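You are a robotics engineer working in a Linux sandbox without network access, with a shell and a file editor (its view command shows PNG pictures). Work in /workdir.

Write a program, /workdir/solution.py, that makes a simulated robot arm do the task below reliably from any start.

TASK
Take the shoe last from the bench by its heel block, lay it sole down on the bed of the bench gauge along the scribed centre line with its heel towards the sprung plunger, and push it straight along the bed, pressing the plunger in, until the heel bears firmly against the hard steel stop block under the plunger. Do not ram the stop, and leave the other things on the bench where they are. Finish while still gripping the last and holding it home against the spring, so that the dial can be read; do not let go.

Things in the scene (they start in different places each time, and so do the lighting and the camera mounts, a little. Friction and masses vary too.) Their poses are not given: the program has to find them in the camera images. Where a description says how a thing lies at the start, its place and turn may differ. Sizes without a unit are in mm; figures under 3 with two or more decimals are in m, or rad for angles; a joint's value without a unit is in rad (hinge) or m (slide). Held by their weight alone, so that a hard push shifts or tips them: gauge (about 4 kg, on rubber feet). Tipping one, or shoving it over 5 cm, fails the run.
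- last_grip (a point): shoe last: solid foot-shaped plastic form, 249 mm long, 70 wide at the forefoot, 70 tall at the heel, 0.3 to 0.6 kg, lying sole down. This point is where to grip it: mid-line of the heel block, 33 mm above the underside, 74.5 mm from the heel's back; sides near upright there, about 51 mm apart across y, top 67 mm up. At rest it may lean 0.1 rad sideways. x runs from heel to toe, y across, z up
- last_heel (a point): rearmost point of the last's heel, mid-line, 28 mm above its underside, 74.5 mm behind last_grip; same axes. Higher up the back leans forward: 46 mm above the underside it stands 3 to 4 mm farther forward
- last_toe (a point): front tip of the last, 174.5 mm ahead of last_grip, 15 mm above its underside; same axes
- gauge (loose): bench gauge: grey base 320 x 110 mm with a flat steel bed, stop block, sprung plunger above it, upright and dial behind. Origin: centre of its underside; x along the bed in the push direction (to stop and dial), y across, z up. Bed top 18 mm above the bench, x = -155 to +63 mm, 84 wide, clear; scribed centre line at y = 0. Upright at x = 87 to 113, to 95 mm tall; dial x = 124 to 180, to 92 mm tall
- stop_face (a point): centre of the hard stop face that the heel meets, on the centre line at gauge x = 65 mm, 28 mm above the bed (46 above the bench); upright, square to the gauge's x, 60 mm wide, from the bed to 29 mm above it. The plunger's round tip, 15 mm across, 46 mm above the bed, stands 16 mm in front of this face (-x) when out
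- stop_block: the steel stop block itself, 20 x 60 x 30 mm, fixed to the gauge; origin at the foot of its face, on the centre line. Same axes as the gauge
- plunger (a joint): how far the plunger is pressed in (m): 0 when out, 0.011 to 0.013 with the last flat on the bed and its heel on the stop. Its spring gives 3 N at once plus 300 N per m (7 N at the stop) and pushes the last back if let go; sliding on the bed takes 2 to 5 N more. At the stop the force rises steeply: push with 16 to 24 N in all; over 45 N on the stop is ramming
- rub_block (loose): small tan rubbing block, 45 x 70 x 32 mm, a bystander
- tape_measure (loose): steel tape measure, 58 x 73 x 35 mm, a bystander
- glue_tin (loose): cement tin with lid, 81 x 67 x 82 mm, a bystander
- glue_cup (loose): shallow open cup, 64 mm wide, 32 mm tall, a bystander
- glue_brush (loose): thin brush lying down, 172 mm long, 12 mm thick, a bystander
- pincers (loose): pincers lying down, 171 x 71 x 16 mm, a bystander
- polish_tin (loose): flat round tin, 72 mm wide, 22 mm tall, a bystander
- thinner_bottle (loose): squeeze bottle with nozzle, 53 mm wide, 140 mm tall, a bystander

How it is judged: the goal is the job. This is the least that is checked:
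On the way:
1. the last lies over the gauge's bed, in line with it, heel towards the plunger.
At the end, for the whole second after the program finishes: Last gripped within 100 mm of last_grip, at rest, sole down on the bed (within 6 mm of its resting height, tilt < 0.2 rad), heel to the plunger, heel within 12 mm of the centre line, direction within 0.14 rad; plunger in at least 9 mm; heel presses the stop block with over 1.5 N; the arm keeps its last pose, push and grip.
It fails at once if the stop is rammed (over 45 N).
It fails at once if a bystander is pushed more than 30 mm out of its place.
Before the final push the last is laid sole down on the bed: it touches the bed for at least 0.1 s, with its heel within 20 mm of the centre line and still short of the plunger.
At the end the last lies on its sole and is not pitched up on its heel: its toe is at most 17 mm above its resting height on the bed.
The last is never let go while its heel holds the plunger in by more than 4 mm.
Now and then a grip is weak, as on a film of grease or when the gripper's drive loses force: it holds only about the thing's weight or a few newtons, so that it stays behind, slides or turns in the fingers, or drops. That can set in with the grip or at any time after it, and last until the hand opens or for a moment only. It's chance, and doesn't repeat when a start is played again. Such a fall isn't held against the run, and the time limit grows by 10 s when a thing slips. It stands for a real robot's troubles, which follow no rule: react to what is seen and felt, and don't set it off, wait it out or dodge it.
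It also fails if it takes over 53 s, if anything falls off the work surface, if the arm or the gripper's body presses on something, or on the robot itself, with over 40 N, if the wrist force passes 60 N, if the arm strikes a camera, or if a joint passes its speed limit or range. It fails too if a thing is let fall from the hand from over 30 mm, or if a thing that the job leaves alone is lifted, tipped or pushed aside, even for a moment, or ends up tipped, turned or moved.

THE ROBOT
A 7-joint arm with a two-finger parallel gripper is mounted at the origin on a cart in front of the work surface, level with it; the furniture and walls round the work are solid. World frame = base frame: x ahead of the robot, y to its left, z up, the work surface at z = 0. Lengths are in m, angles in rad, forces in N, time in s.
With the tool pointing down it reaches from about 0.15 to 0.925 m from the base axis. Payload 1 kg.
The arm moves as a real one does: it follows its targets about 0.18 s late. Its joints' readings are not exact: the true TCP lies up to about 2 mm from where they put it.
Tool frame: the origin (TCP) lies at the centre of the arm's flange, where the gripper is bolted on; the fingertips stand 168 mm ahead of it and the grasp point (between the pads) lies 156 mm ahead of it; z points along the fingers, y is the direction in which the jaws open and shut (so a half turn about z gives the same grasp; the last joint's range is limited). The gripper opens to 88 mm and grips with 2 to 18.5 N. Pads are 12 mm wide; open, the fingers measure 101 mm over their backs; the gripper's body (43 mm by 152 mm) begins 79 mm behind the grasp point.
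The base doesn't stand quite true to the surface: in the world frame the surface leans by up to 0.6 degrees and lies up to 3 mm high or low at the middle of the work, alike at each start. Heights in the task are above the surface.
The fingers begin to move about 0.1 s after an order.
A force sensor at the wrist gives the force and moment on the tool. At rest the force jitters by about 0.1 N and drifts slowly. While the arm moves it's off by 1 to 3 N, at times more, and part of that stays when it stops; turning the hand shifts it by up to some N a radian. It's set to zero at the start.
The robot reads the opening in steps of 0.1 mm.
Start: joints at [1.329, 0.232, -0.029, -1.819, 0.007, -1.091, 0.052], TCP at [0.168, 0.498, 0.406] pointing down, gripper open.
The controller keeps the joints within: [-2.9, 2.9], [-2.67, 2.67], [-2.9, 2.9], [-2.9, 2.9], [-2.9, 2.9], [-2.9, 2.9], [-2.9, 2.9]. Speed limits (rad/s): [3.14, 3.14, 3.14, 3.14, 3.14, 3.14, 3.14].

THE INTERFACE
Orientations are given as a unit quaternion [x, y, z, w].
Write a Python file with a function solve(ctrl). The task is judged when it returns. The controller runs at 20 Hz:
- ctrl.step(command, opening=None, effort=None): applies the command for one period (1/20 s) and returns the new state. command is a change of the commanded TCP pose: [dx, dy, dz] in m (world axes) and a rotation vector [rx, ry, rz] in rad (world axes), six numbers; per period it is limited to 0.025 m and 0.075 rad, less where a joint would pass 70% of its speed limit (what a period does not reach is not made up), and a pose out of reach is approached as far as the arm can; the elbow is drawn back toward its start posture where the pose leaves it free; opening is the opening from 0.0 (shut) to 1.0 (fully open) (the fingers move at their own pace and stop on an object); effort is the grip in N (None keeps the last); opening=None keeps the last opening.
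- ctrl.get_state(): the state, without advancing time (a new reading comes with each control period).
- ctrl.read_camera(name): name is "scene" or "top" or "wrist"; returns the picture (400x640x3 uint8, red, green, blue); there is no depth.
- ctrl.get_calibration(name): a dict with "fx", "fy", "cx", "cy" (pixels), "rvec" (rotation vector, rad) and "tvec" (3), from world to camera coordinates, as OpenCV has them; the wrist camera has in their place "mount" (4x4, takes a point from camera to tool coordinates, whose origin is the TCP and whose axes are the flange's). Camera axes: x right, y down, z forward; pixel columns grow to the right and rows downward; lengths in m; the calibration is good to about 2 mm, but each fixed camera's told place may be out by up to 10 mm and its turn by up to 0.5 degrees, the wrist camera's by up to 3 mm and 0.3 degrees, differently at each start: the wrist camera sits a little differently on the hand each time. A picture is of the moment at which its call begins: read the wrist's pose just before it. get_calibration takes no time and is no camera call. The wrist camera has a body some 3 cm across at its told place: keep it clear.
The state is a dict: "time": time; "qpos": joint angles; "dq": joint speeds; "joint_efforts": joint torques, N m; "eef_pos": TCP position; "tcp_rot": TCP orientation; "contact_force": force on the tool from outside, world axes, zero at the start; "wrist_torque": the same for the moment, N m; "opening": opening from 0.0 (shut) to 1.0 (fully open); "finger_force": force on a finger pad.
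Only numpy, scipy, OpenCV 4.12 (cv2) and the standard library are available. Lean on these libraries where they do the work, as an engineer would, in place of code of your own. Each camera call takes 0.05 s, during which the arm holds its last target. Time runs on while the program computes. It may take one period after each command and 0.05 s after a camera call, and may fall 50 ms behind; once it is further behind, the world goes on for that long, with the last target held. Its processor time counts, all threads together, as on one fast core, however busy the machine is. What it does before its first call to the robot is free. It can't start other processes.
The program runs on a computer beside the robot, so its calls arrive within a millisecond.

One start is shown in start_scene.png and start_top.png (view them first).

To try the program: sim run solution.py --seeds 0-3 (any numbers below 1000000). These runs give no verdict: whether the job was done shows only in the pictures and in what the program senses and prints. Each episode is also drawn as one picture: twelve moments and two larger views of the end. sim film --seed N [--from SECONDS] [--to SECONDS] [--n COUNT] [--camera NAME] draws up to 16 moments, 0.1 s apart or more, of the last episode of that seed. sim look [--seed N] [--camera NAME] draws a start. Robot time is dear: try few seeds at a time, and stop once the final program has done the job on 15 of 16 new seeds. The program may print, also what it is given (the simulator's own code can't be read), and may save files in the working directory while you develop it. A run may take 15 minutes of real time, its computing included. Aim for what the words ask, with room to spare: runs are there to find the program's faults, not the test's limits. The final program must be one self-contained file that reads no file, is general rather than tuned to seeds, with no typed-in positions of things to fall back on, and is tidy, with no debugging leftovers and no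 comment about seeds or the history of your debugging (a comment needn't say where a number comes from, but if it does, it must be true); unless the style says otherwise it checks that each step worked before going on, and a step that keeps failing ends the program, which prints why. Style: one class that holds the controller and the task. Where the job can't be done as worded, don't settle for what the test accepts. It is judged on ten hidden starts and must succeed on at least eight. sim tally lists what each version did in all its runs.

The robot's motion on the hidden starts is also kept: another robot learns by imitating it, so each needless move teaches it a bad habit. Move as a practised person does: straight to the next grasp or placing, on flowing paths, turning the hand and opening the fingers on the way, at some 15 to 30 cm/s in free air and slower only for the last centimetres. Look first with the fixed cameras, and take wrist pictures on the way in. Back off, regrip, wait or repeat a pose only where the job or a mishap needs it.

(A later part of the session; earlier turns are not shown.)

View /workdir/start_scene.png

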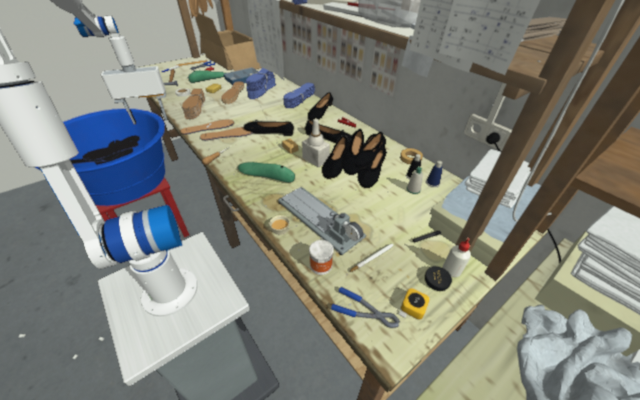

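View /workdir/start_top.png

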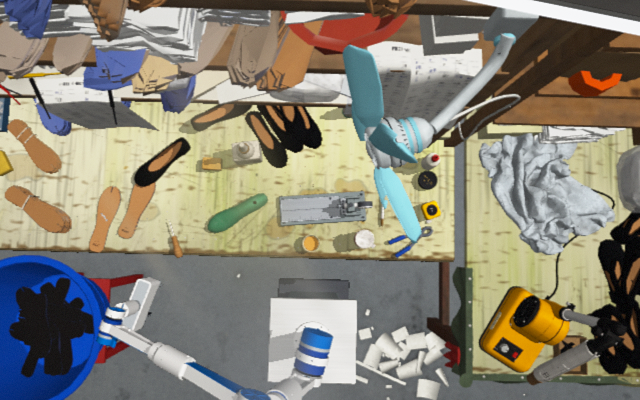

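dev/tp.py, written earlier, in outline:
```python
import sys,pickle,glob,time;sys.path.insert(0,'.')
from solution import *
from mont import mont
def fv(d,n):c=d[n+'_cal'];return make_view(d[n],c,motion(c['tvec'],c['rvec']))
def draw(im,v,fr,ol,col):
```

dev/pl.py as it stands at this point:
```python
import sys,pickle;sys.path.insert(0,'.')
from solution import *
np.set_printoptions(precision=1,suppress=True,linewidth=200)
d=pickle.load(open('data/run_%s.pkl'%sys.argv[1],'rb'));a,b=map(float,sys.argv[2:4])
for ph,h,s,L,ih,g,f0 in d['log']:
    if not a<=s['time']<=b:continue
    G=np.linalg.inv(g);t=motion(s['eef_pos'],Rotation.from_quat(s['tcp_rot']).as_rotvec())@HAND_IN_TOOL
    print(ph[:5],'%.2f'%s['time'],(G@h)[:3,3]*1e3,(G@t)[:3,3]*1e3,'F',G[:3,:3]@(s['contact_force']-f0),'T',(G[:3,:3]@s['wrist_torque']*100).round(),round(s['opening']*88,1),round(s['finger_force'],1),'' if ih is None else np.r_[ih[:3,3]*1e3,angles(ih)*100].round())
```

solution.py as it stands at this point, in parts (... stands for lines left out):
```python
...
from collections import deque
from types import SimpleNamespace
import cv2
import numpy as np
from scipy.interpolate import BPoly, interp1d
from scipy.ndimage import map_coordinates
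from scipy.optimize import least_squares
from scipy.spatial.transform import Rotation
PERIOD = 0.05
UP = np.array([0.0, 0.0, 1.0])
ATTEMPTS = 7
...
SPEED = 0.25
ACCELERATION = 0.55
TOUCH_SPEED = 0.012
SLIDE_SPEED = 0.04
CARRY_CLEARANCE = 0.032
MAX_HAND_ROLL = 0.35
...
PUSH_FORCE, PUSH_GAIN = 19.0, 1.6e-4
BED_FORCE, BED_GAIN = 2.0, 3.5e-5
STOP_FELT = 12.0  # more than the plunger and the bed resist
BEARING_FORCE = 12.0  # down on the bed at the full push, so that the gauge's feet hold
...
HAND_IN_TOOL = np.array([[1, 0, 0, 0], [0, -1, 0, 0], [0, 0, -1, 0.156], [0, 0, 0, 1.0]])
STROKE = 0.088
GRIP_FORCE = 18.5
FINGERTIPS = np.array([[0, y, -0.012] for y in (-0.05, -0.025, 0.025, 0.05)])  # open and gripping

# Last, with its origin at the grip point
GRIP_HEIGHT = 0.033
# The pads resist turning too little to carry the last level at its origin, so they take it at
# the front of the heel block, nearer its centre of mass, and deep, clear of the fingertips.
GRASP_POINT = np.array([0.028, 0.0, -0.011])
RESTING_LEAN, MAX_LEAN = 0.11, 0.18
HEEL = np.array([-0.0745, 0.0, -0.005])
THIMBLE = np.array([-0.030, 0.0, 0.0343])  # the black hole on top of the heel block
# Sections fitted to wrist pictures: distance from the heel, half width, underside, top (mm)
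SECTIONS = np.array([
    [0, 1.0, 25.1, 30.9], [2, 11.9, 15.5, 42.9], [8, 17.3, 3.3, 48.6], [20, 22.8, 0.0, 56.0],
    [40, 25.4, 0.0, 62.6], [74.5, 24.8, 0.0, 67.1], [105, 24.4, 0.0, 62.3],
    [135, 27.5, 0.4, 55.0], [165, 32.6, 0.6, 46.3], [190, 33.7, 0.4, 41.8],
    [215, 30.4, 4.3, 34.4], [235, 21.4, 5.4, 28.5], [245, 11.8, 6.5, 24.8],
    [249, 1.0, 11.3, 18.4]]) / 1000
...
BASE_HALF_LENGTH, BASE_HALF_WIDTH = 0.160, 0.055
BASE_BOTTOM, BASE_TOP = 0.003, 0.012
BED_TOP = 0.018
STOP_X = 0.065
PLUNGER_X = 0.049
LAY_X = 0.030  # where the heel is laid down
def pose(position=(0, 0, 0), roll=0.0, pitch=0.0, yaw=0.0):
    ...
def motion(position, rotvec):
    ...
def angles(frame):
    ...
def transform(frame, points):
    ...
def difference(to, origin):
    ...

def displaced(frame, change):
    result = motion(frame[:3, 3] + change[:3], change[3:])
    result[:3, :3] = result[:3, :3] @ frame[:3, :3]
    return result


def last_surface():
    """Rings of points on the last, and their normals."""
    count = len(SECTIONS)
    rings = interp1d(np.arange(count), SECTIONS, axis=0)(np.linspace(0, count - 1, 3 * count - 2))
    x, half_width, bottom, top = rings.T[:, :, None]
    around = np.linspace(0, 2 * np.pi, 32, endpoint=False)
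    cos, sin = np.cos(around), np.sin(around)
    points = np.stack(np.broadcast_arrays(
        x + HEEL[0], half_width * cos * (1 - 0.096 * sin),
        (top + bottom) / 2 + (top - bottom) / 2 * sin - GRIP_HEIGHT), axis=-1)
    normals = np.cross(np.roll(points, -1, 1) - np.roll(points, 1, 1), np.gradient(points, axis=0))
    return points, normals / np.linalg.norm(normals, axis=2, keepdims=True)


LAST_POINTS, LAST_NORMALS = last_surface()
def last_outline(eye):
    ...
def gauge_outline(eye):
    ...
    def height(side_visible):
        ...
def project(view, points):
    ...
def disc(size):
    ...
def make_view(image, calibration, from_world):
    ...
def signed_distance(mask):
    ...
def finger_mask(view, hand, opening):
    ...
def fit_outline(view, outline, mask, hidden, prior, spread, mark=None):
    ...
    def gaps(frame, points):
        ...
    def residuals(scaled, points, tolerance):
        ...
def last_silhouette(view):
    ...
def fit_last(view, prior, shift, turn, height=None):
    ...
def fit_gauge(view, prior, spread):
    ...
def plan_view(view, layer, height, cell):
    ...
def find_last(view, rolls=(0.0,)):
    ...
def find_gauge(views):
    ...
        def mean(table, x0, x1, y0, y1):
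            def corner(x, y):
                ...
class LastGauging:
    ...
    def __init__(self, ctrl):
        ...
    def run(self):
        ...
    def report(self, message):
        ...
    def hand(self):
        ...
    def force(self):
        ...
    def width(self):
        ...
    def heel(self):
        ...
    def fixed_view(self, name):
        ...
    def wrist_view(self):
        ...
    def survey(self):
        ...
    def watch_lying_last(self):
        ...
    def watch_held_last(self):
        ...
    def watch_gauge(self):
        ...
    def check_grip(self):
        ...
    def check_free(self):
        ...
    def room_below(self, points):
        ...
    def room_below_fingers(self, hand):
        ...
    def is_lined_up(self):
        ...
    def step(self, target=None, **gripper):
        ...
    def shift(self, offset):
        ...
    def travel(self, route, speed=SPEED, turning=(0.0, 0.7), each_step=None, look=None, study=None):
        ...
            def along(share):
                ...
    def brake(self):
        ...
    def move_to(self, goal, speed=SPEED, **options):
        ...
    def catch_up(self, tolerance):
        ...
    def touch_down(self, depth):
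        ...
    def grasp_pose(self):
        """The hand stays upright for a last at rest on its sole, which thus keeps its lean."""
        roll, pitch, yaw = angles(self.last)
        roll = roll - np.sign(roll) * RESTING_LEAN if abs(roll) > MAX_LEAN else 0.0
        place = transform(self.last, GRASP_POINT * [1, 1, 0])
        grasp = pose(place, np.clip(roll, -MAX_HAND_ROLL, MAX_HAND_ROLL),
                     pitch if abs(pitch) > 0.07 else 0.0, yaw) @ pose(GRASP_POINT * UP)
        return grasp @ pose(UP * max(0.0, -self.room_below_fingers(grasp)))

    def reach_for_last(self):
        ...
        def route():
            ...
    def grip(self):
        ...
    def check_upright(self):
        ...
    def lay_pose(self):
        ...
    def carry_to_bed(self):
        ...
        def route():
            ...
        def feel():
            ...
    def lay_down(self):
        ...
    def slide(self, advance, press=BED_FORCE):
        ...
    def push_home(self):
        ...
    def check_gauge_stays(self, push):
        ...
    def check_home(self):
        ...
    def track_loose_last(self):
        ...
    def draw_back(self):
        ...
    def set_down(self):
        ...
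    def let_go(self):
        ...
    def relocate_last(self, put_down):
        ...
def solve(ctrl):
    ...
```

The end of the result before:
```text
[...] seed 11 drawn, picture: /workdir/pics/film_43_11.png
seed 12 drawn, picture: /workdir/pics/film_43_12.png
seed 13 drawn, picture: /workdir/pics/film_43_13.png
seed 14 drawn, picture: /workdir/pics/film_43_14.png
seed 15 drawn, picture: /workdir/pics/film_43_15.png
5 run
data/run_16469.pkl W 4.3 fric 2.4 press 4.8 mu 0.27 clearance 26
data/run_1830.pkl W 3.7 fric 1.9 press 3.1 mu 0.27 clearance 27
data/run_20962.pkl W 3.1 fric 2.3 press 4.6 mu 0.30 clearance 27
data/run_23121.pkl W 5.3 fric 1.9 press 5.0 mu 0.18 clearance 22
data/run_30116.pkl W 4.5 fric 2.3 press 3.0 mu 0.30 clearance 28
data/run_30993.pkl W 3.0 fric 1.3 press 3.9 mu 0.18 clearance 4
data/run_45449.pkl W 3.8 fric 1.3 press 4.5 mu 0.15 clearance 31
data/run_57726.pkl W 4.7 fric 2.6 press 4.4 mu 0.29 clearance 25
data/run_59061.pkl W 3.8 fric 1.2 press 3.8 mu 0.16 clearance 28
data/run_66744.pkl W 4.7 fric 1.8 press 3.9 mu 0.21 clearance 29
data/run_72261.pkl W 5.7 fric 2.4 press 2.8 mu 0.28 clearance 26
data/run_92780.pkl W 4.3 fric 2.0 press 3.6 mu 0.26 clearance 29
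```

```bash
cd /workdir; python3 - <<'E'
s=open('solution.py').read()
def rep(a,b):
    global s
    assert s.count(a)==1,a
    s=s.replace(a,b)
a=s.index("def excess_lean");b=s.index("def last_surface")
s=s[:a]+s[b:]
rep("RESTING_LEAN, MAX_LEAN = 0.11, 0.18\n","MAX_LEAN = 0.17\n")
rep('''        """The hand stays upright for a last at rest on its sole, which thus keeps its lean."""''','''        """The hand leans as the last does, so that the pads lie flat on its sides."""''')
rep("np.clip(excess_lean(roll), -MAX","np.clip(roll, -MAX")
rep('''        roll = np.clip(excess_lean(angles(self.as_gripped)[0]), -0.15, 0.15)
        x, y, z = self.in_hand[:3, 3]
        level = pose([x, y, min(z, self.as_gripped[2, 3])], roll, yaw=angles(self.in_hand)[2])
''','''        x, y, z = self.in_hand[:3, 3]
        roll, _, yaw = angles(self.in_hand)
        level = pose([x, y, min(z, self.as_gripped[2, 3])], np.clip(roll, -0.15, 0.15), yaw=yaw)
''')
rep("holds the last, sole down, just above","holds the last upright just above")
open('solution.py','w').write(s)
E
sim run dev/wrap.py --seeds 0,1,2,3,11,15 | grep -v "reach_\|drawn"| cut -c1-170
```

```text
seed 0: ran (9.42 s, 0.07 s of it while the program computed)
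  peaks (forces smoothed over 0.04 s; joint_speed as a share of its limit): {'wrist_N': 22.61, 'joint_speed': 0.36}
  printed:
      log 66744
       3.02 grip           heel [-307.   -41.8   36.8] rpy [-0.141  0.019  0.335] ih [-29.13  -2.04  12.03  -0.02   0.02   0.01] F [-0.3  0.2  1. ] w 50.9
       5.28 carry_to_bed   heel [15.  -2.1 78.9] rpy [-0.002  0.125 -0.011] ih [-28.19  -2.1   14.67  -0.02   0.13   0.01] F [-0.3 -0.  -3.2] w 50.9
       5.53 lay_down       heel [29.8 -0.6 55.9] rpy [-0.003  0.04  -0.003] ih [-28.8   -2.4   13.24  -0.02   0.04   0.02] F [-0.8 -2.2  5.3] w 50.9
    8.1 s: home: pushing with 19.2 N, heel 1.8 mm off the centre line
       8.07 push_home      heel [66.  -1.8 52.4] rpy [ 0.002  0.022 -0.003] ih [-29.08  -1.74  11.91  -0.02   0.04   0.01] F [-19.2  -6.6  10.8] w 50.9
seed 1: ran (9.2 s, 0.15 s of it while the program computed)
  peaks (forces smoothed over 0.04 s; joint_speed as a share of its limit): {'wrist_N': 23.14, 'joint_speed': 0.35}
  printed:
      log 53830
       3.00 grip           heel [-279.5  -72.8   35. ] rpy [-0.142  0.021 -0.428] ih [-28.7    0.97  12.3   -0.01   0.02   0.01] F [-0.1 -0.6  3.2] w 50.9
       5.05 carry_to_bed   heel [ 9.4 -2.7 74.3] rpy [ 0.     0.058 -0.011] ih [-28.1    1.17  13.75  -0.02   0.06   0.01] F [-0.5  0.  -6.4] w 50.9
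       5.45 lay_down       heel [30.   0.2 53.3] rpy [-0.003  0.029 -0.006] ih [-28.65   1.08  12.74  -0.02   0.03   0.01] F [-2.5 -2.   5.8] w 50.9
    7.8 s: home: pushing with 19.1 N, heel 1.4 mm off the centre line
       7.80 push_home      heel [65.6 -1.4 53.3] rpy [ 0.007  0.029 -0.005] ih [-28.36   1.14  13.47  -0.02   0.04   0.  ] F [-19.1  -4.5  12.5] w 50.9
seed 2: ran (9.65 s)
  peaks (forces smoothed over 0.04 s; joint_speed as a share of its limit): {'wrist_N': 22.75, 'joint_speed': 0.35}
  printed:
      log 17713
       2.85 grip           heel [-393.7 -169.3   36.5] rpy [-0.151  0.027 -0.52 ] ih [-29.    -1.77  13.25  -0.02   0.03   0.01] F [-0.4 -0.4  1.9] w 50.9
       5.50 carry_to_bed   heel [13.4 -3.5 69.7] rpy [-0.002  0.056  0.004] ih [-28.28  -1.48  14.16  -0.03   0.06   0.01] F [ 0.1 -0.2 -5.4] w 50.9
       5.95 lay_down       heel [30.7  1.7 53.9] rpy [-0.003  0.039  0.01 ] ih [-28.6   -1.77  13.94  -0.03   0.04   0.01] F [-1.4 -1.7  5.6] w 50.9
    8.3 s: home: pushing with 18.9 N, heel 0.5 mm off the centre line
       8.30 push_home      heel [65.  -0.5 51. ] rpy [0.005 0.023 0.01 ] ih [-28.72  -1.26  12.99  -0.03   0.04   0.01] F [-18.9  -5.2  11.8] w 50.9
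seed 3: ran (9.42 s, 0.07 s of it while the program computed)
  peaks (forces smoothed over 0.04 s; joint_speed as a share of its limit): {'wrist_N': 22.49, 'joint_speed': 0.33}
  printed:
      log 47434
       3.08 grip           heel [-246.3  -77.5   36.2] rpy [-0.097  0.017  0.227] ih [-28.51  -0.99  11.84   0.02   0.02   0.  ] F [-0.2  0.   1.1] w 50.9
       5.12 carry_to_bed   heel [18.4 -1.3 70. ] rpy [ 0.001  0.042 -0.004] ih [-28.5   -0.89  12.19   0.02   0.04  -0.  ] F [-0.2 -0.4 -5.7] w 50.9
       5.47 lay_down       heel [30.8  2.8 52.3] rpy [-0.004  0.016  0.001] ih [-28.89  -0.92  11.28   0.02   0.02   0.  ] F [-1.  -2.9  6.1] w 50.9
    8.1 s: home: pushing with 19.0 N, heel 0.8 mm off the centre line
       8.07 push_home      heel [66.2 -0.8 52.6] rpy [-0.006  0.019  0.009] ih [-28.29  -0.65  12.17   0.01   0.03  -0.  ] F [-19.   -6.1  10.7] w 50.9
seed 11: ran (8.87 s, 0.07 s of it while the program computed)
  peaks (forces smoothed over 0.04 s; joint_speed as a share of its limit): {'wrist_N': 23.94, 'joint_speed': 0.5}
  printed:
      log 1830
       2.92 grip           heel [-267.1  -71.1   31.1] rpy [-0.11 -0.   -0.79] ih [-29.29  -1.7   11.68   0.03   0.     0.  ] F [-0.5 -0.1  1.9] w 51.0
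       5.02 carry_to_bed   heel [25.9 -4.7 62. ] rpy [-0.005  0.077 -0.012] ih [-28.74  -1.33  11.17   0.02   0.08  -0.  ] F [ 0.1 -0.3 -3.2] w 50.5
       5.32 lay_down       heel [31.1  0.  51.7] rpy [-0.008  0.028  0.002] ih [-28.47  -1.61  10.17   0.02   0.03   0.  ] F [-1.9 -2.4  6.6] w 50.5
    7.5 s: home: pushing with 19.1 N, heel 0.5 mm off the centre line
       7.52 push_home      heel [65.8 -0.5 50. ] rpy [-0.024  0.02   0.007] ih [-28.94  -1.32   9.87  -0.01   0.03   0.  ] F [-19.1  -4.7  13.2] w 50.5
seed 15: ran (9.42 s, 0.12 s of it while the program computed)
  peaks (forces smoothed over 0.04 s; joint_speed as a share of its limit): {'wrist_N': 23.24, 'joint_speed': 0.24}
  printed:
      log 72261
       3.12 grip           heel [-251.3 -153.8   33.5] rpy [-0.135  0.004 -0.147] ih [-29.19   1.78  14.12  -0.     0.01   0.  ] F [ 0.2 -0.4  4. ] w 51.0
       5.22 carry_to_bed   heel [25.4 -1.4 64.4] rpy [ 0.004  0.045 -0.003] ih [-28.03   1.88  15.9    0.     0.04  -0.  ] F [-0.3  0.1 -6.2] w 51.0
       5.67 lay_down       heel [33.6  2.1 53.9] rpy [ 0.003  0.028 -0.001] ih [-27.86   1.81  15.5    0.01   0.03   0.  ] F [-1.6 -2.8  5.4] w 50.9
    8.1 s: home: pushing with 19.2 N, heel 1.8 mm off the centre line
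       8.07 push_home      heel [66.  -1.8 54.3] rpy [0.026 0.03  0.002] ih [-27.64   1.96  16.53   0.02   0.05  -0.01] F [-19.2  -7.2  12.1] w 50.9
6 run
```

```bash
cd /workdir; cat > dev/sp.py <<'E'
from tp import *
im=np.full((600,1400,3),255,np.uint8)
for k,t in enumerate(('66744','1830')):
    L=pickle.load(open('data/run_%s.pkl'%t,'rb'))['log'];T=np.array([l[2]['time'] for l in L]);P=np.array([(motion(l[2]['eef_pos'],Rotation.from_quat(l[2]['tcp_rot']).as_rotvec())@HAND_IN_TOOL)[:3,3] for l in L])
    v=np.linalg.norm(np.diff(P,axis=0),axis=1)/np.diff(T);y0=290+300*k
    for y,c in((v,(255,0,0)),(P[1:,2],(0,0,255))):cv2.polylines(im,[np.c_[T[1:]*160,y0-y*900].astype('i4')],False,c,2)
    for g in(0,.1,.2,.3):cv2.line(im,(0,int(y0-g*900)),(1400,int(y0-g*900)),(200,200,200))
cv2.imwrite('o.png',im)
E
python3 dev/sp.py; python3 dev/pl.py 1830 2.8 5.4 | cut -c1-150 | awk 'NR%2';  sed -n '/^class/,$p' solution.py; awk 'length>100' solution.py
```

View /workdir/o.png

```text
grip 2.82 [-340.     1.9   23.6] [-340.4    2.5   24.6] F [-0.7 -0.7  0. ] T [-3.  4.  1.] 58.7 0.0 
grip 2.92 [-340.     1.9   23.6] [-340.5    2.3   24.4] F [-1.3 -1.   1.9] T [-4.  9.  2.] 51.0 18.5 
carry 3.07 [-340.     1.9   29.5] [-340.5    2.3   24.3] F [-1.3 -1.4  2.9] T [-12.  10.   0.] 51.0 18.5 [-29.  -2.  12.   3.   0.   0.]
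carry 3.22 [-337.9    1.8   46.9] [-339.5    0.2   28.8] F [-0.4 -0.7 -3.9] T [-10.   5.   0.] 51.0 18.5 [-29.  -2.  12.   3.   0.   0.]
carry 3.32 [-322.6    1.6   62.7] [-338.1   -0.7   37.6] F [-1.2 -0.8 -4.2] T [-14.  11.   1.] 51.0 18.5 [-29.  -2.  12.   3.   0.   0.]
carry 3.47 [-299.     1.2   69.2] [-327.     2.5   57.4] F [-1.3 -0.1 -1.8] T [-8. 13.  1.] 51.0 18.5 [-30.  -2.  12.   3.   2.   0.]
carry 3.62 [-269.6    0.8   72.3] [-301.7    3.    68.4] F [ 0.3 -0.4 -2.6] T [-11.   0.   0.] 51.0 18.5 [-29.  -2.  12.   3.   2.   0.]
carry 3.72 [-246.6    0.5   73.4] [-283.4    2.5   71.6] F [-1.9 -1.  -3.5] T [-10.   7.  -0.] 51.0 18.5 [-29.  -2.  12.   3.   2.   0.]
carry 3.87 [-222.5    0.1   73.7] [-254.5    1.9   74. ] F [-1.1 -0.3 -4.2] T [-9.  3.  1.] 51.0 18.5 [-29.  -2.  12.   3.   2.   0.]
carry 4.02 [-194.5   -0.2   73.3] [-225.8    1.5   74.7] F [-0.4  0.7 -3.3] T [-7. -5.  0.] 51.0 18.5 [-29.  -2.  12.   3.   2.   0.]
carry 4.12 [-167.4   -0.5   72.3] [-207.4    1.2   74.7] F [-0.5 -1.3 -4. ] T [-6.  3. -0.] 51.0 18.5 [-29.  -2.  12.   3.   2.   0.]
carry 4.27 [-141.8   -0.9   70.5] [-176.    -0.4   73.5] F [-1.2 -0.2 -4.8] T [-7. -1.  0.] 51.0 18.5 [-29.  -2.  13.   3.   3.   1.]
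carry 4.42 [-112.1   -1.2   66.7] [-144.6   -0.7   72.4] F [ 0.2  0.8 -3.8] T [ -2. -10.  -1.] 51.0 18.5 [-29.  -2.  13.   3.   3.   1.]
carry 4.52 [-91.2  -1.3  61.5] [-125.6   -0.9   70.5] F [-1.   0.1 -3.9] T [-2. -2. -0.] 51.0 18.5 [-29.  -2.  13.   3.   3.   1.]
carry 4.67 [-77.7  -1.4  54. ] [-100.2   -1.2   65. ] F [-0.9 -0.2 -3.8] T [-4. -9. -1.] 50.5 18.5 [-29.  -2.  13.   3.   3.   1.]
carry 4.82 [-73.4  -1.2  44.5] [-82.3  -1.1  56.3] F [-0.  -0.  -3.8] T [ -2. -10.  -1.] 50.5 18.5 [-29.  -1.  12.   2.   9.  -1.]
carry 4.92 [-73.6  -2.3  44.3] [-77.6  -4.7  50.1] F [-0.3 -0.1 -4.1] T [-3. -7. -1.] 50.5 18.5 [-29.  -1.  12.   2.   9.  -1.]
lay_d 5.07 [-73.6  -2.3  43.7] [-75.3  -2.8  45.8] F [-0.8 -0.3 -2.6] T [-5.  4.  2.] 50.5 18.5 [-29.  -1.  11.   2.   8.  -0.]
lay_d 5.17 [-73.6  -2.3  42.5] [-74.4  -2.   45.1] F [-0.7  0.1 -2.3] T [-3.  8. -0.] 50.5 18.5 [-29.  -1.  11.   2.   8.  -0.]
lay_d 5.27 [-73.6  -2.3  41.3] [-73.9  -1.8  44.5] F [-1.6 -1.6  4.3] T [-33.  28.   2.] 50.5 18.5 [-29.  -1.  11.   2.   8.  -0.]
class LastGauging:
    """The controller and the task. A step that goes wrong raises RuntimeError."""

    def __init__(self, ctrl):
        self.ctrl = ctrl
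        self.state = ctrl.get_state()
        self.wrist_calibration = ctrl.get_calibration("wrist")
        self.target = self.hand  # the commanded hand pose
        self.last = self.gauge = None  # estimated poses
        self.in_hand = self.as_gripped = None  # the last in the hand frame, now and when taken
        self.grip_width = 0.0
        self.force_zero = np.zeros(3)
        self.recent_forces = deque(maxlen=3)
        self.view = None  # the latest wrist picture

    def run(self):
        try:
            self.survey()
            first_sight = self.last
            for attempt in range(ATTEMPTS):
                try:
                    self.reach_for_last()
                    if attempt == 0:  # the top camera is out by as much for the gauge
                        self.gauge[:2, 3] += self.last[:2, 3] - first_sight[:2, 3]
                    self.grip()
                    if not self.is_lined_up():
                        self.carry_to_bed()
                    self.lay_down()
                    self.push_home()
                    return
                except RuntimeError as mishap:
                    self.report(f"{mishap}; taking the last afresh")
                    self.relocate_last(self.let_go())
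            raise RuntimeError(f"no success in {ATTEMPTS} attempts")
        except RuntimeError as failure:
            self.report(f"giving up: {failure}")

    def report(self, message):
        print(f"{self.state['time']:.1f} s: {message}")

    # ------------------------------------------------------------ sensing

    @property
    def hand(self):
        turn = Rotation.from_quat(self.state["tcp_rot"]).as_rotvec()
        return motion(self.state["eef_pos"], turn) @ HAND_IN_TOOL

    @property
    def force(self):
        return self.state["contact_force"] - self.force_zero

    @property
    def width(self):
        return self.state["opening"] * STROKE

    @property
    def heel(self):
        """The heel's place in the gauge frame."""
        return transform(np.linalg.inv(self.gauge) @ self.last, HEEL)

    @property
    def attitude(self):
        """The last's roll, pitch and yaw from lying square on the bed, heel to the stop."""
        return angles(np.linalg.inv(self.gauge @ pose(yaw=np.pi)) @ self.last)

    def fixed_view(self, name):
        calibration = self.ctrl.get_calibration(name)
        from_world = motion(calibration["tvec"], calibration["rvec"])
        return make_view(self.ctrl.read_camera(name), calibration, from_world)

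    def wrist_view(self):
        self.state = self.ctrl.get_state()
        image = self.ctrl.read_camera("wrist")
        camera = self.hand @ np.linalg.inv(HAND_IN_TOOL) @ self.wrist_calibration["mount"]
        self.view = make_view(image, self.wrist_calibration, np.linalg.inv(camera))
        self.view.hidden = finger_mask(self.view, self.hand, self.state["opening"])
        return self.view

    def survey(self):
        """Find the last and the gauge with the fixed cameras."""
        for _ in range(3):
            top, scene = self.fixed_view("top"), self.fixed_view("scene")
            self.last = find_last(top)
            if self.last is None:
                self.last = find_last(scene)
            rough, score = find_gauge([top, scene])
            fit = fit_gauge(top, rough, np.array([0.02, 0.02, 0.001, 0.001, 0.001, 0.1]))
            self.gauge = fit.pose
            if self.last is not None and score > 0.6 and fit.agreement > 0.6:
                self.last = pose([*self.last[:2, 3], GRIP_HEIGHT], yaw=angles(self.last)[2])
                return
        raise RuntimeError("the fixed cameras do not show both the last and the gauge")

    def watch_lying_last(self):
        fit = fit_last(self.wrist_view(), self.last, 0.015, 0.08, height=0.002)
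        if fit.good:
            self.last = fit.pose

    def watch_held_last(self):
        """Follow the last in the fingers, and raise if it has slipped."""
        fit = fit_last(self.wrist_view(), self.hand @ self.in_hand, 0.006, 0.1)
        if not fit.good:
            raise RuntimeError("the last is not where the fingers held it")
        self.last = fit.pose
        self.in_hand = np.linalg.inv(self.hand) @ fit.pose

    def watch_gauge(self):
        fit = fit_gauge(self.view, self.gauge, np.array([0.004, 0.006, 0.001, 0.002, 0.002, 0.02]))
        if fit.agreement > 0.7 and fit.in_view > 0.2:
            self.gauge = pose([*fit.pose[:2, 3], 0], yaw=angles(fit.pose)[2])

    def check_grip(self):
        slip = difference(self.in_hand, self.as_gripped)
        if self.state["finger_force"] < GRIP_FORCE / 2 or self.width < self.grip_width - 0.005:
            raise RuntimeError("the grip has given way")
        if np.linalg.norm(slip[:3]) > 0.01 or np.linalg.norm(slip[4:]) > 0.2:
            raise RuntimeError("the last has slipped in the fingers")

    def check_free(self):
        if np.linalg.norm(self.force) > 15:
            raise RuntimeError("the hand has met something")

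    def room_below(self, points):
        """How far points may be lowered before one meets the bench or the gauge."""
        x, y, z = transform(np.linalg.inv(self.gauge), points).T
        over_gauge = (np.abs(x) < BASE_HALF_LENGTH + 0.005) & (np.abs(y) < BASE_HALF_WIDTH + 0.005)
        return np.min(z - BED_TOP * over_gauge)

    def room_below_fingers(self, hand):
        return self.room_below(transform(hand, FINGERTIPS)) - 0.005

    def is_lined_up(self):
        """Whether the last already lies on the centre line, ready to be pushed."""
        x, y, z = self.heel
        return (0.01 < x < PLUNGER_X - 0.003 and abs(y) < 0.004
                and abs(z - BED_TOP - GRIP_HEIGHT - HEEL[2]) < 0.008
                and (np.abs(self.attitude) < [MAX_LEAN, 0.07, 0.04]).all())

    # ------------------------------------------------------------ moving

    def step(self, target=None, **gripper):
        """One period towards a hand pose, cut to what the controller takes in one command."""
        tool = self.target @ np.linalg.inv(HAND_IN_TOOL)
        change = np.zeros(6)
        if target is not None:
            change = difference(target @ np.linalg.inv(HAND_IN_TOOL), tool)
            change /= max(1, np.linalg.norm(change[:3]) / 0.0245, np.linalg.norm(change[3:]) / 0.07)
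        self.target = displaced(tool, change) @ HAND_IN_TOOL
        self.state = self.ctrl.step(change, **gripper)
        self.recent_forces.append(self.state["contact_force"])

    def shift(self, offset):
        self.step(pose(offset) @ self.target)

    def travel(self, route, speed=SPEED, turning=(0.0, 0.7), each_step=None, look=None, study=None):
        """Follow a Bezier curve whose goal may be revised on the way.

        `route()` gives the inner control points and the goal pose. The hand turns over the
        stretch `turning`. `look` takes a picture every third period; `study` runs a period later.
        """
        start, done, pace, count = self.target, 0.0, 0.0, 0
        while True:
            inner, goal = route()
            controls = np.array([start[:3, 3], *inner, goal[:3, 3]])
            curve = BPoly(controls[:, None], [0, 1])(np.linspace(0, 1, 80))
            arc = np.r_[0, np.cumsum(np.linalg.norm(np.diff(curve, axis=0), axis=1) + 1e-9)]
            turn = difference(goal, start)[3:]
            length = max(arc[-1], 0.35 * np.linalg.norm(turn) / np.ptp(turning) * speed / SPEED)

            def along(share):
                place = [np.interp(share * arc[-1], arc, column) for column in curve.T]
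                turned = np.clip((share - turning[0]) / np.ptp(turning), 0, 1)
                turned = turned * turned * (3 - 2 * turned)
                return displaced(start, np.r_[place - start[:3, 3], turned * turn])

            lag = difference(along(done), self.target)
            if done >= 1 and np.linalg.norm(lag[:3]) < 0.002 and np.linalg.norm(lag[3:]) < 0.02:
                return
            # The periods before and after a picture make up for the one that it takes.
            span = PERIOD * (1.5 if look and count % 3 != 1 else 1)
            braking = np.sqrt(TOUCH_SPEED ** 2 + 1.4 * ACCELERATION * length * (1 - done))
            pace = min(speed, pace + ACCELERATION * span, braking)
            done = min(1.0, done + pace * span / length)
            self.step(displaced(along(done), -0.6 * lag))
            try:
                if each_step:
                    each_step()
                if look and count % 3 == 2:
                    look()
                elif study and count % 3 == 0 and count:
                    study()
            except RuntimeError:
                self.brake()
                raise
            count += 1

    def brake(self):
        """Take back most of the lead that the target has over the arm."""
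        self.step(displaced(self.target, 0.6 * difference(self.hand, self.target)))

    def move_to(self, goal, speed=SPEED, **options):
        self.travel(lambda: ([], goal), speed, turning=(0.0, 1.0), **options)

    def catch_up(self, tolerance):
        """Let the arm close in on its target; tells whether it did."""
        for _ in range(12):
            if np.linalg.norm(difference(self.target, self.hand)[:3]) < tolerance:
                return True
            self.step()
        return False

    def touch_down(self, depth, press=BED_FORCE):
        """Feel downwards until the hand presses with this force; tells whether it does."""
        start = self.target[2, 3]
        while self.force[2] < press:
            if self.target[2, 3] < start - depth:
                return False
            self.shift(-UP * TOUCH_SPEED * PERIOD * (1 if self.force[2] < -1 else 0.3))
        self.shift(UP * np.clip(self.hand[2, 3] - self.target[2, 3] - 0.0015, 0, 0.003))
        return True

    # ------------------------------------------------------------ steps of the task

    def grasp_pose(self):
        """The hand leans as the last does, so that the pads lie flat on its sides."""
        roll, pitch, yaw = angles(self.last)
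        roll = np.clip(roll, -MAX_HAND_ROLL, MAX_HAND_ROLL)
        place = transform(self.last, GRASP_POINT * [1, 1, 0])
        grasp = pose(place, roll, pitch if abs(pitch) > 0.07 else 0.0, yaw) @ pose(GRASP_POINT * UP)
        return grasp @ pose(UP * max(0.0, -self.room_below_fingers(grasp)))

    def reach_for_last(self):
        start = self.target[:3, 3]
        offset = np.linalg.inv(self.grasp_pose()) @ self.target
        astride = (np.abs(offset[:3, 3]) < [0.05, 0.009, 0.07]).all() and abs(angles(offset)[2]) < 0.15

        def route():
            goal = self.grasp_pose()
            if astride:
                return [], goal
            above = goal[:3, 3] + 0.13 * goal[:3, 2]
            lead = start + np.clip(offset[2, 3] / 0.2 - 0.3, 0, 0.75) * (above - start)
            lead[2] = max(lead[2], above[2], start[2] - 0.02)
            return [lead, above], goal

        self.travel(route, each_step=self.check_free, look=self.watch_lying_last)
        if not self.catch_up(0.004):
            self.target = self.hand
            raise RuntimeError("the hand did not get to the last")

    def grip(self):
        """Close the fingers, and see how the last sits between them."""
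        for _ in range(20):
            width = self.width
            self.step(opening=0.0, effort=GRIP_FORCE)
            if self.width > 0.075:
                self.force_zero = np.mean(self.recent_forces, axis=0)
            elif abs(width - self.width) < 0.0003:
                break
        self.grip_width = self.width
        self.in_hand = np.linalg.inv(self.hand) @ self.last
        if not 0.04 < self.width < 0.075:
            raise RuntimeError("the fingers did not close on the heel block")
        if not self.track_loose_last():
            raise RuntimeError("the last does not show between the fingers")
        self.as_gripped = self.in_hand
        self.check_grip()

    def lay_pose(self):
        """The hand pose that holds the last upright just above its place on the bed."""
        x, y, z = self.in_hand[:3, 3]
        roll, _, yaw = angles(self.in_hand)
        level = pose([x, y, min(z, self.as_gripped[2, 3])], np.clip(roll, -0.15, 0.15), yaw=yaw)
        place = pose([LAY_X + HEEL[0], 0, BED_TOP + GRIP_HEIGHT + 0.005], yaw=np.pi)
        return self.gauge @ place @ np.linalg.inv(level)

    def carry_to_bed(self):
        start = self.target[:3, 3]
        distance = np.linalg.norm(self.lay_pose()[:3, 3] - start)
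        height = self.lay_pose()[2, 3] + min(CARRY_CLEARANCE, 0.01 + distance / 4)

        def route():
            goal = self.lay_pose()
            rise, fall = np.r_[start[:2], height], np.r_[goal[:2, 3], height]
            run_in = fall - self.gauge[:3, 0] * distance / 3
            return [rise, rise, run_in, fall], goal

        def feel():
            self.check_grip()
            self.check_free()

        self.travel(route, 0.22, turning=(0.08, 0.8), each_step=feel,
                    look=self.watch_held_last, study=self.watch_gauge)
        self.catch_up(0.004)
        self.force_zero[:2] = np.mean(self.recent_forces, axis=0)[:2]

    def lay_down(self):
        """Settle the sole on the bed."""
        if not self.touch_down(0.015):
            raise RuntimeError("the sole did not meet the bed")
        self.watch_held_last()
        self.watch_gauge()
        self.check_grip()
        x, y, _ = self.heel
        if x > PLUNGER_X or abs(y) > 0.008 or abs(self.attitude[0]) > 0.25:
            raise RuntimeError("the last came down out of place")

    def slide(self, advance, press=BED_FORCE):
        """One period along the centre line, with the hand pressing lightly towards the bed."""
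        along, across = self.gauge[:3, 0], self.gauge[:3, 1]
        self.last = self.hand @ self.in_hand
        lift = np.clip(BED_GAIN * (self.force[2] - press), -0.0004, 0.0008)
        drift = -0.1 * (self.last[:3, 3] - self.gauge[:3, 3]) @ across
        self.shift(advance * along + (drift + BED_GAIN * self.force @ across) * across + lift * UP)

    def push_home(self):
        """Slide the last in against the plunger until it bears steadily on the stop.

        The hand bears down as the push rises. Should the gauge creep all the same, it bears
        down harder and pushes a little less.
        """
        along = self.gauge[:3, 0]
        advance, contact = 0.0, None
        held = deque(maxlen=6)  # where the hand has been since the forces came right
        for count in range(120):
            push, place = -self.force @ along, self.hand[:3, 3] @ along
            if contact is None and push > STOP_FELT:
                contact = place
            creep = 0.0 if contact is None else np.clip((place - contact - 0.001) / 0.002, 0, 1)
            goal = PUSH_FORCE - 1.5 * creep
            press = np.interp(push, [11, 17], [BED_FORCE, BEARING_FORCE * (1 + creep / 2)])

            if abs(push - goal) < 1 and abs(self.force[2] - press) < 2:
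                held.append(place)
            else:
                held.clear()
            if len(held) == held.maxlen and np.ptp(held) < 0.0003:
                return self.check_home()

            advance = min(PUSH_GAIN * (goal - push), SLIDE_SPEED * PERIOD, advance + 0.0005)
            self.slide(advance, press)
            if count % 4 == 3:
                self.watch_held_last()
                self.check_gauge_stays(push)
            self.check_grip()
        raise RuntimeError("the push did not come up to force")

    def check_gauge_stays(self, push):
        overrun = self.heel[0] - STOP_X
        if overrun > 0.012:
            if push > STOP_FELT:
                self.gauge = self.gauge @ pose([overrun, 0, 0])
            raise RuntimeError("the heel has gone on past the stop's place")

    def check_home(self):
        self.watch_held_last()
        self.check_grip()
        x, y, _ = self.heel
        roll, pitch, yaw = self.attitude
        if not -0.008 < x - STOP_X < 0.012 or abs(y) > 0.009 or abs(yaw) > 0.1:
            raise RuntimeError("the last has stopped out of place")
        if abs(roll) > MAX_LEAN or abs(pitch) > 0.09:
            raise RuntimeError("the last is not flat on the bed")
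        self.report(f"home: pushing with {-self.force @ self.gauge[:3, 0]:.1f} N, "
                    f"heel {1000 * abs(y):.1f} mm off the centre line")

    # ------------------------------------------------------------ recovery

    def track_loose_last(self):
        """Fit a last that may have moved a good way in the fingers; tells whether it was seen."""
        fit = fit_last(self.wrist_view(), self.hand @ self.in_hand, 0.02, 0.3)
        if fit.good:
            self.last = fit.pose
            self.in_hand = np.linalg.inv(self.hand) @ fit.pose
        return fit.good

    def draw_back(self):
        """Slide the last off the plunger; a grip too weak for more must at least leave it out."""
        for count in range(45):
            self.slide(-SLIDE_SPEED * PERIOD, press=-1.0)
            if count % 3 == 2 and self.track_loose_last():
                if self.heel[0] < PLUNGER_X + (-0.005 if count < 20 else 0.003):
                    return
        raise RuntimeError("the last cannot be drawn off the plunger")

    def set_down(self):
        """Lower a last that still hangs in the fingers on to whatever is under it."""
        rear = transform(self.last, LAST_POINTS[LAST_POINTS[..., 0] < GRASP_POINT[0]])
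        gap = min(self.room_below(rear), self.room_below_fingers(self.target))
        if gap > 0.01:
            self.move_to(pose(-UP * (gap - 0.006)) @ self.target, 0.12)
            self.catch_up(0.004)
        self.touch_down(min(0.012, self.room_below_fingers(self.target)), press=-1.0)

    def let_go(self):
        """Make the last safe and open the hand; tells whether the last was put down in view."""
        put_down = False
        if self.in_hand is not None and self.width > 0.03:
            x, y, _ = self.heel
            if x > PLUNGER_X - 0.008 and abs(y) < 0.03:
                self.draw_back()
            if np.linalg.norm(self.force) < 12:  # otherwise it is wedged, and must be freed at once
                self.catch_up(0.003)
                if self.track_loose_last() and self.width > 0.03 and self.in_hand[2, 3] > -0.035:
                    self.set_down()
                    put_down = self.track_loose_last()
        self.in_hand = None
        for _ in range(20):
            self.step(opening=1.0)
            if self.width > STROKE - 0.004:
                break
        return put_down

    def relocate_last(self, put_down):
        """Find the last again: from here if it is plain to see, or else from higher up."""
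        fit = fit_last(self.wrist_view(), self.last, 0.02, 0.3)
        if fit.good and (fit.marked or put_down and abs(angles(fit.pose)[0]) < 0.25):
            self.last = fit.pose
            return
        for height in (0.19, 0.28):
            start = self.target[:3, 3]
            over = transform(self.last, np.array([0.08, 0, 0]))
            goal = pose([*over[:2], height], yaw=angles(self.target)[2])
            self.travel(lambda: ([np.r_[start[:2], height]], goal))
            self.catch_up(0.01)
            found = find_last(self.wrist_view(), rolls=(0.0, -0.5, 0.5, -1.0, 1.0))
            if found is not None:
                self.last = found
                return
        raise RuntimeError("the last is nowhere to be seen")


def solve(ctrl):
    cv2.setNumThreads(1)
    LastGauging(ctrl).run()
        rough = rough + plan_view(view, np.minimum(detail / 0.15, 1), BASE_TOP, cell)[0] / len(views)
        sums = [cv2.integral(cv2.warpAffine(layer, to_plan, (side, side), flags=cv2.WARP_INVERSE_MAP),
        astride = (np.abs(offset[:3, 3]) < [0.05, 0.009, 0.07]).all() and abs(angles(offset)[2]) < 0.15
```

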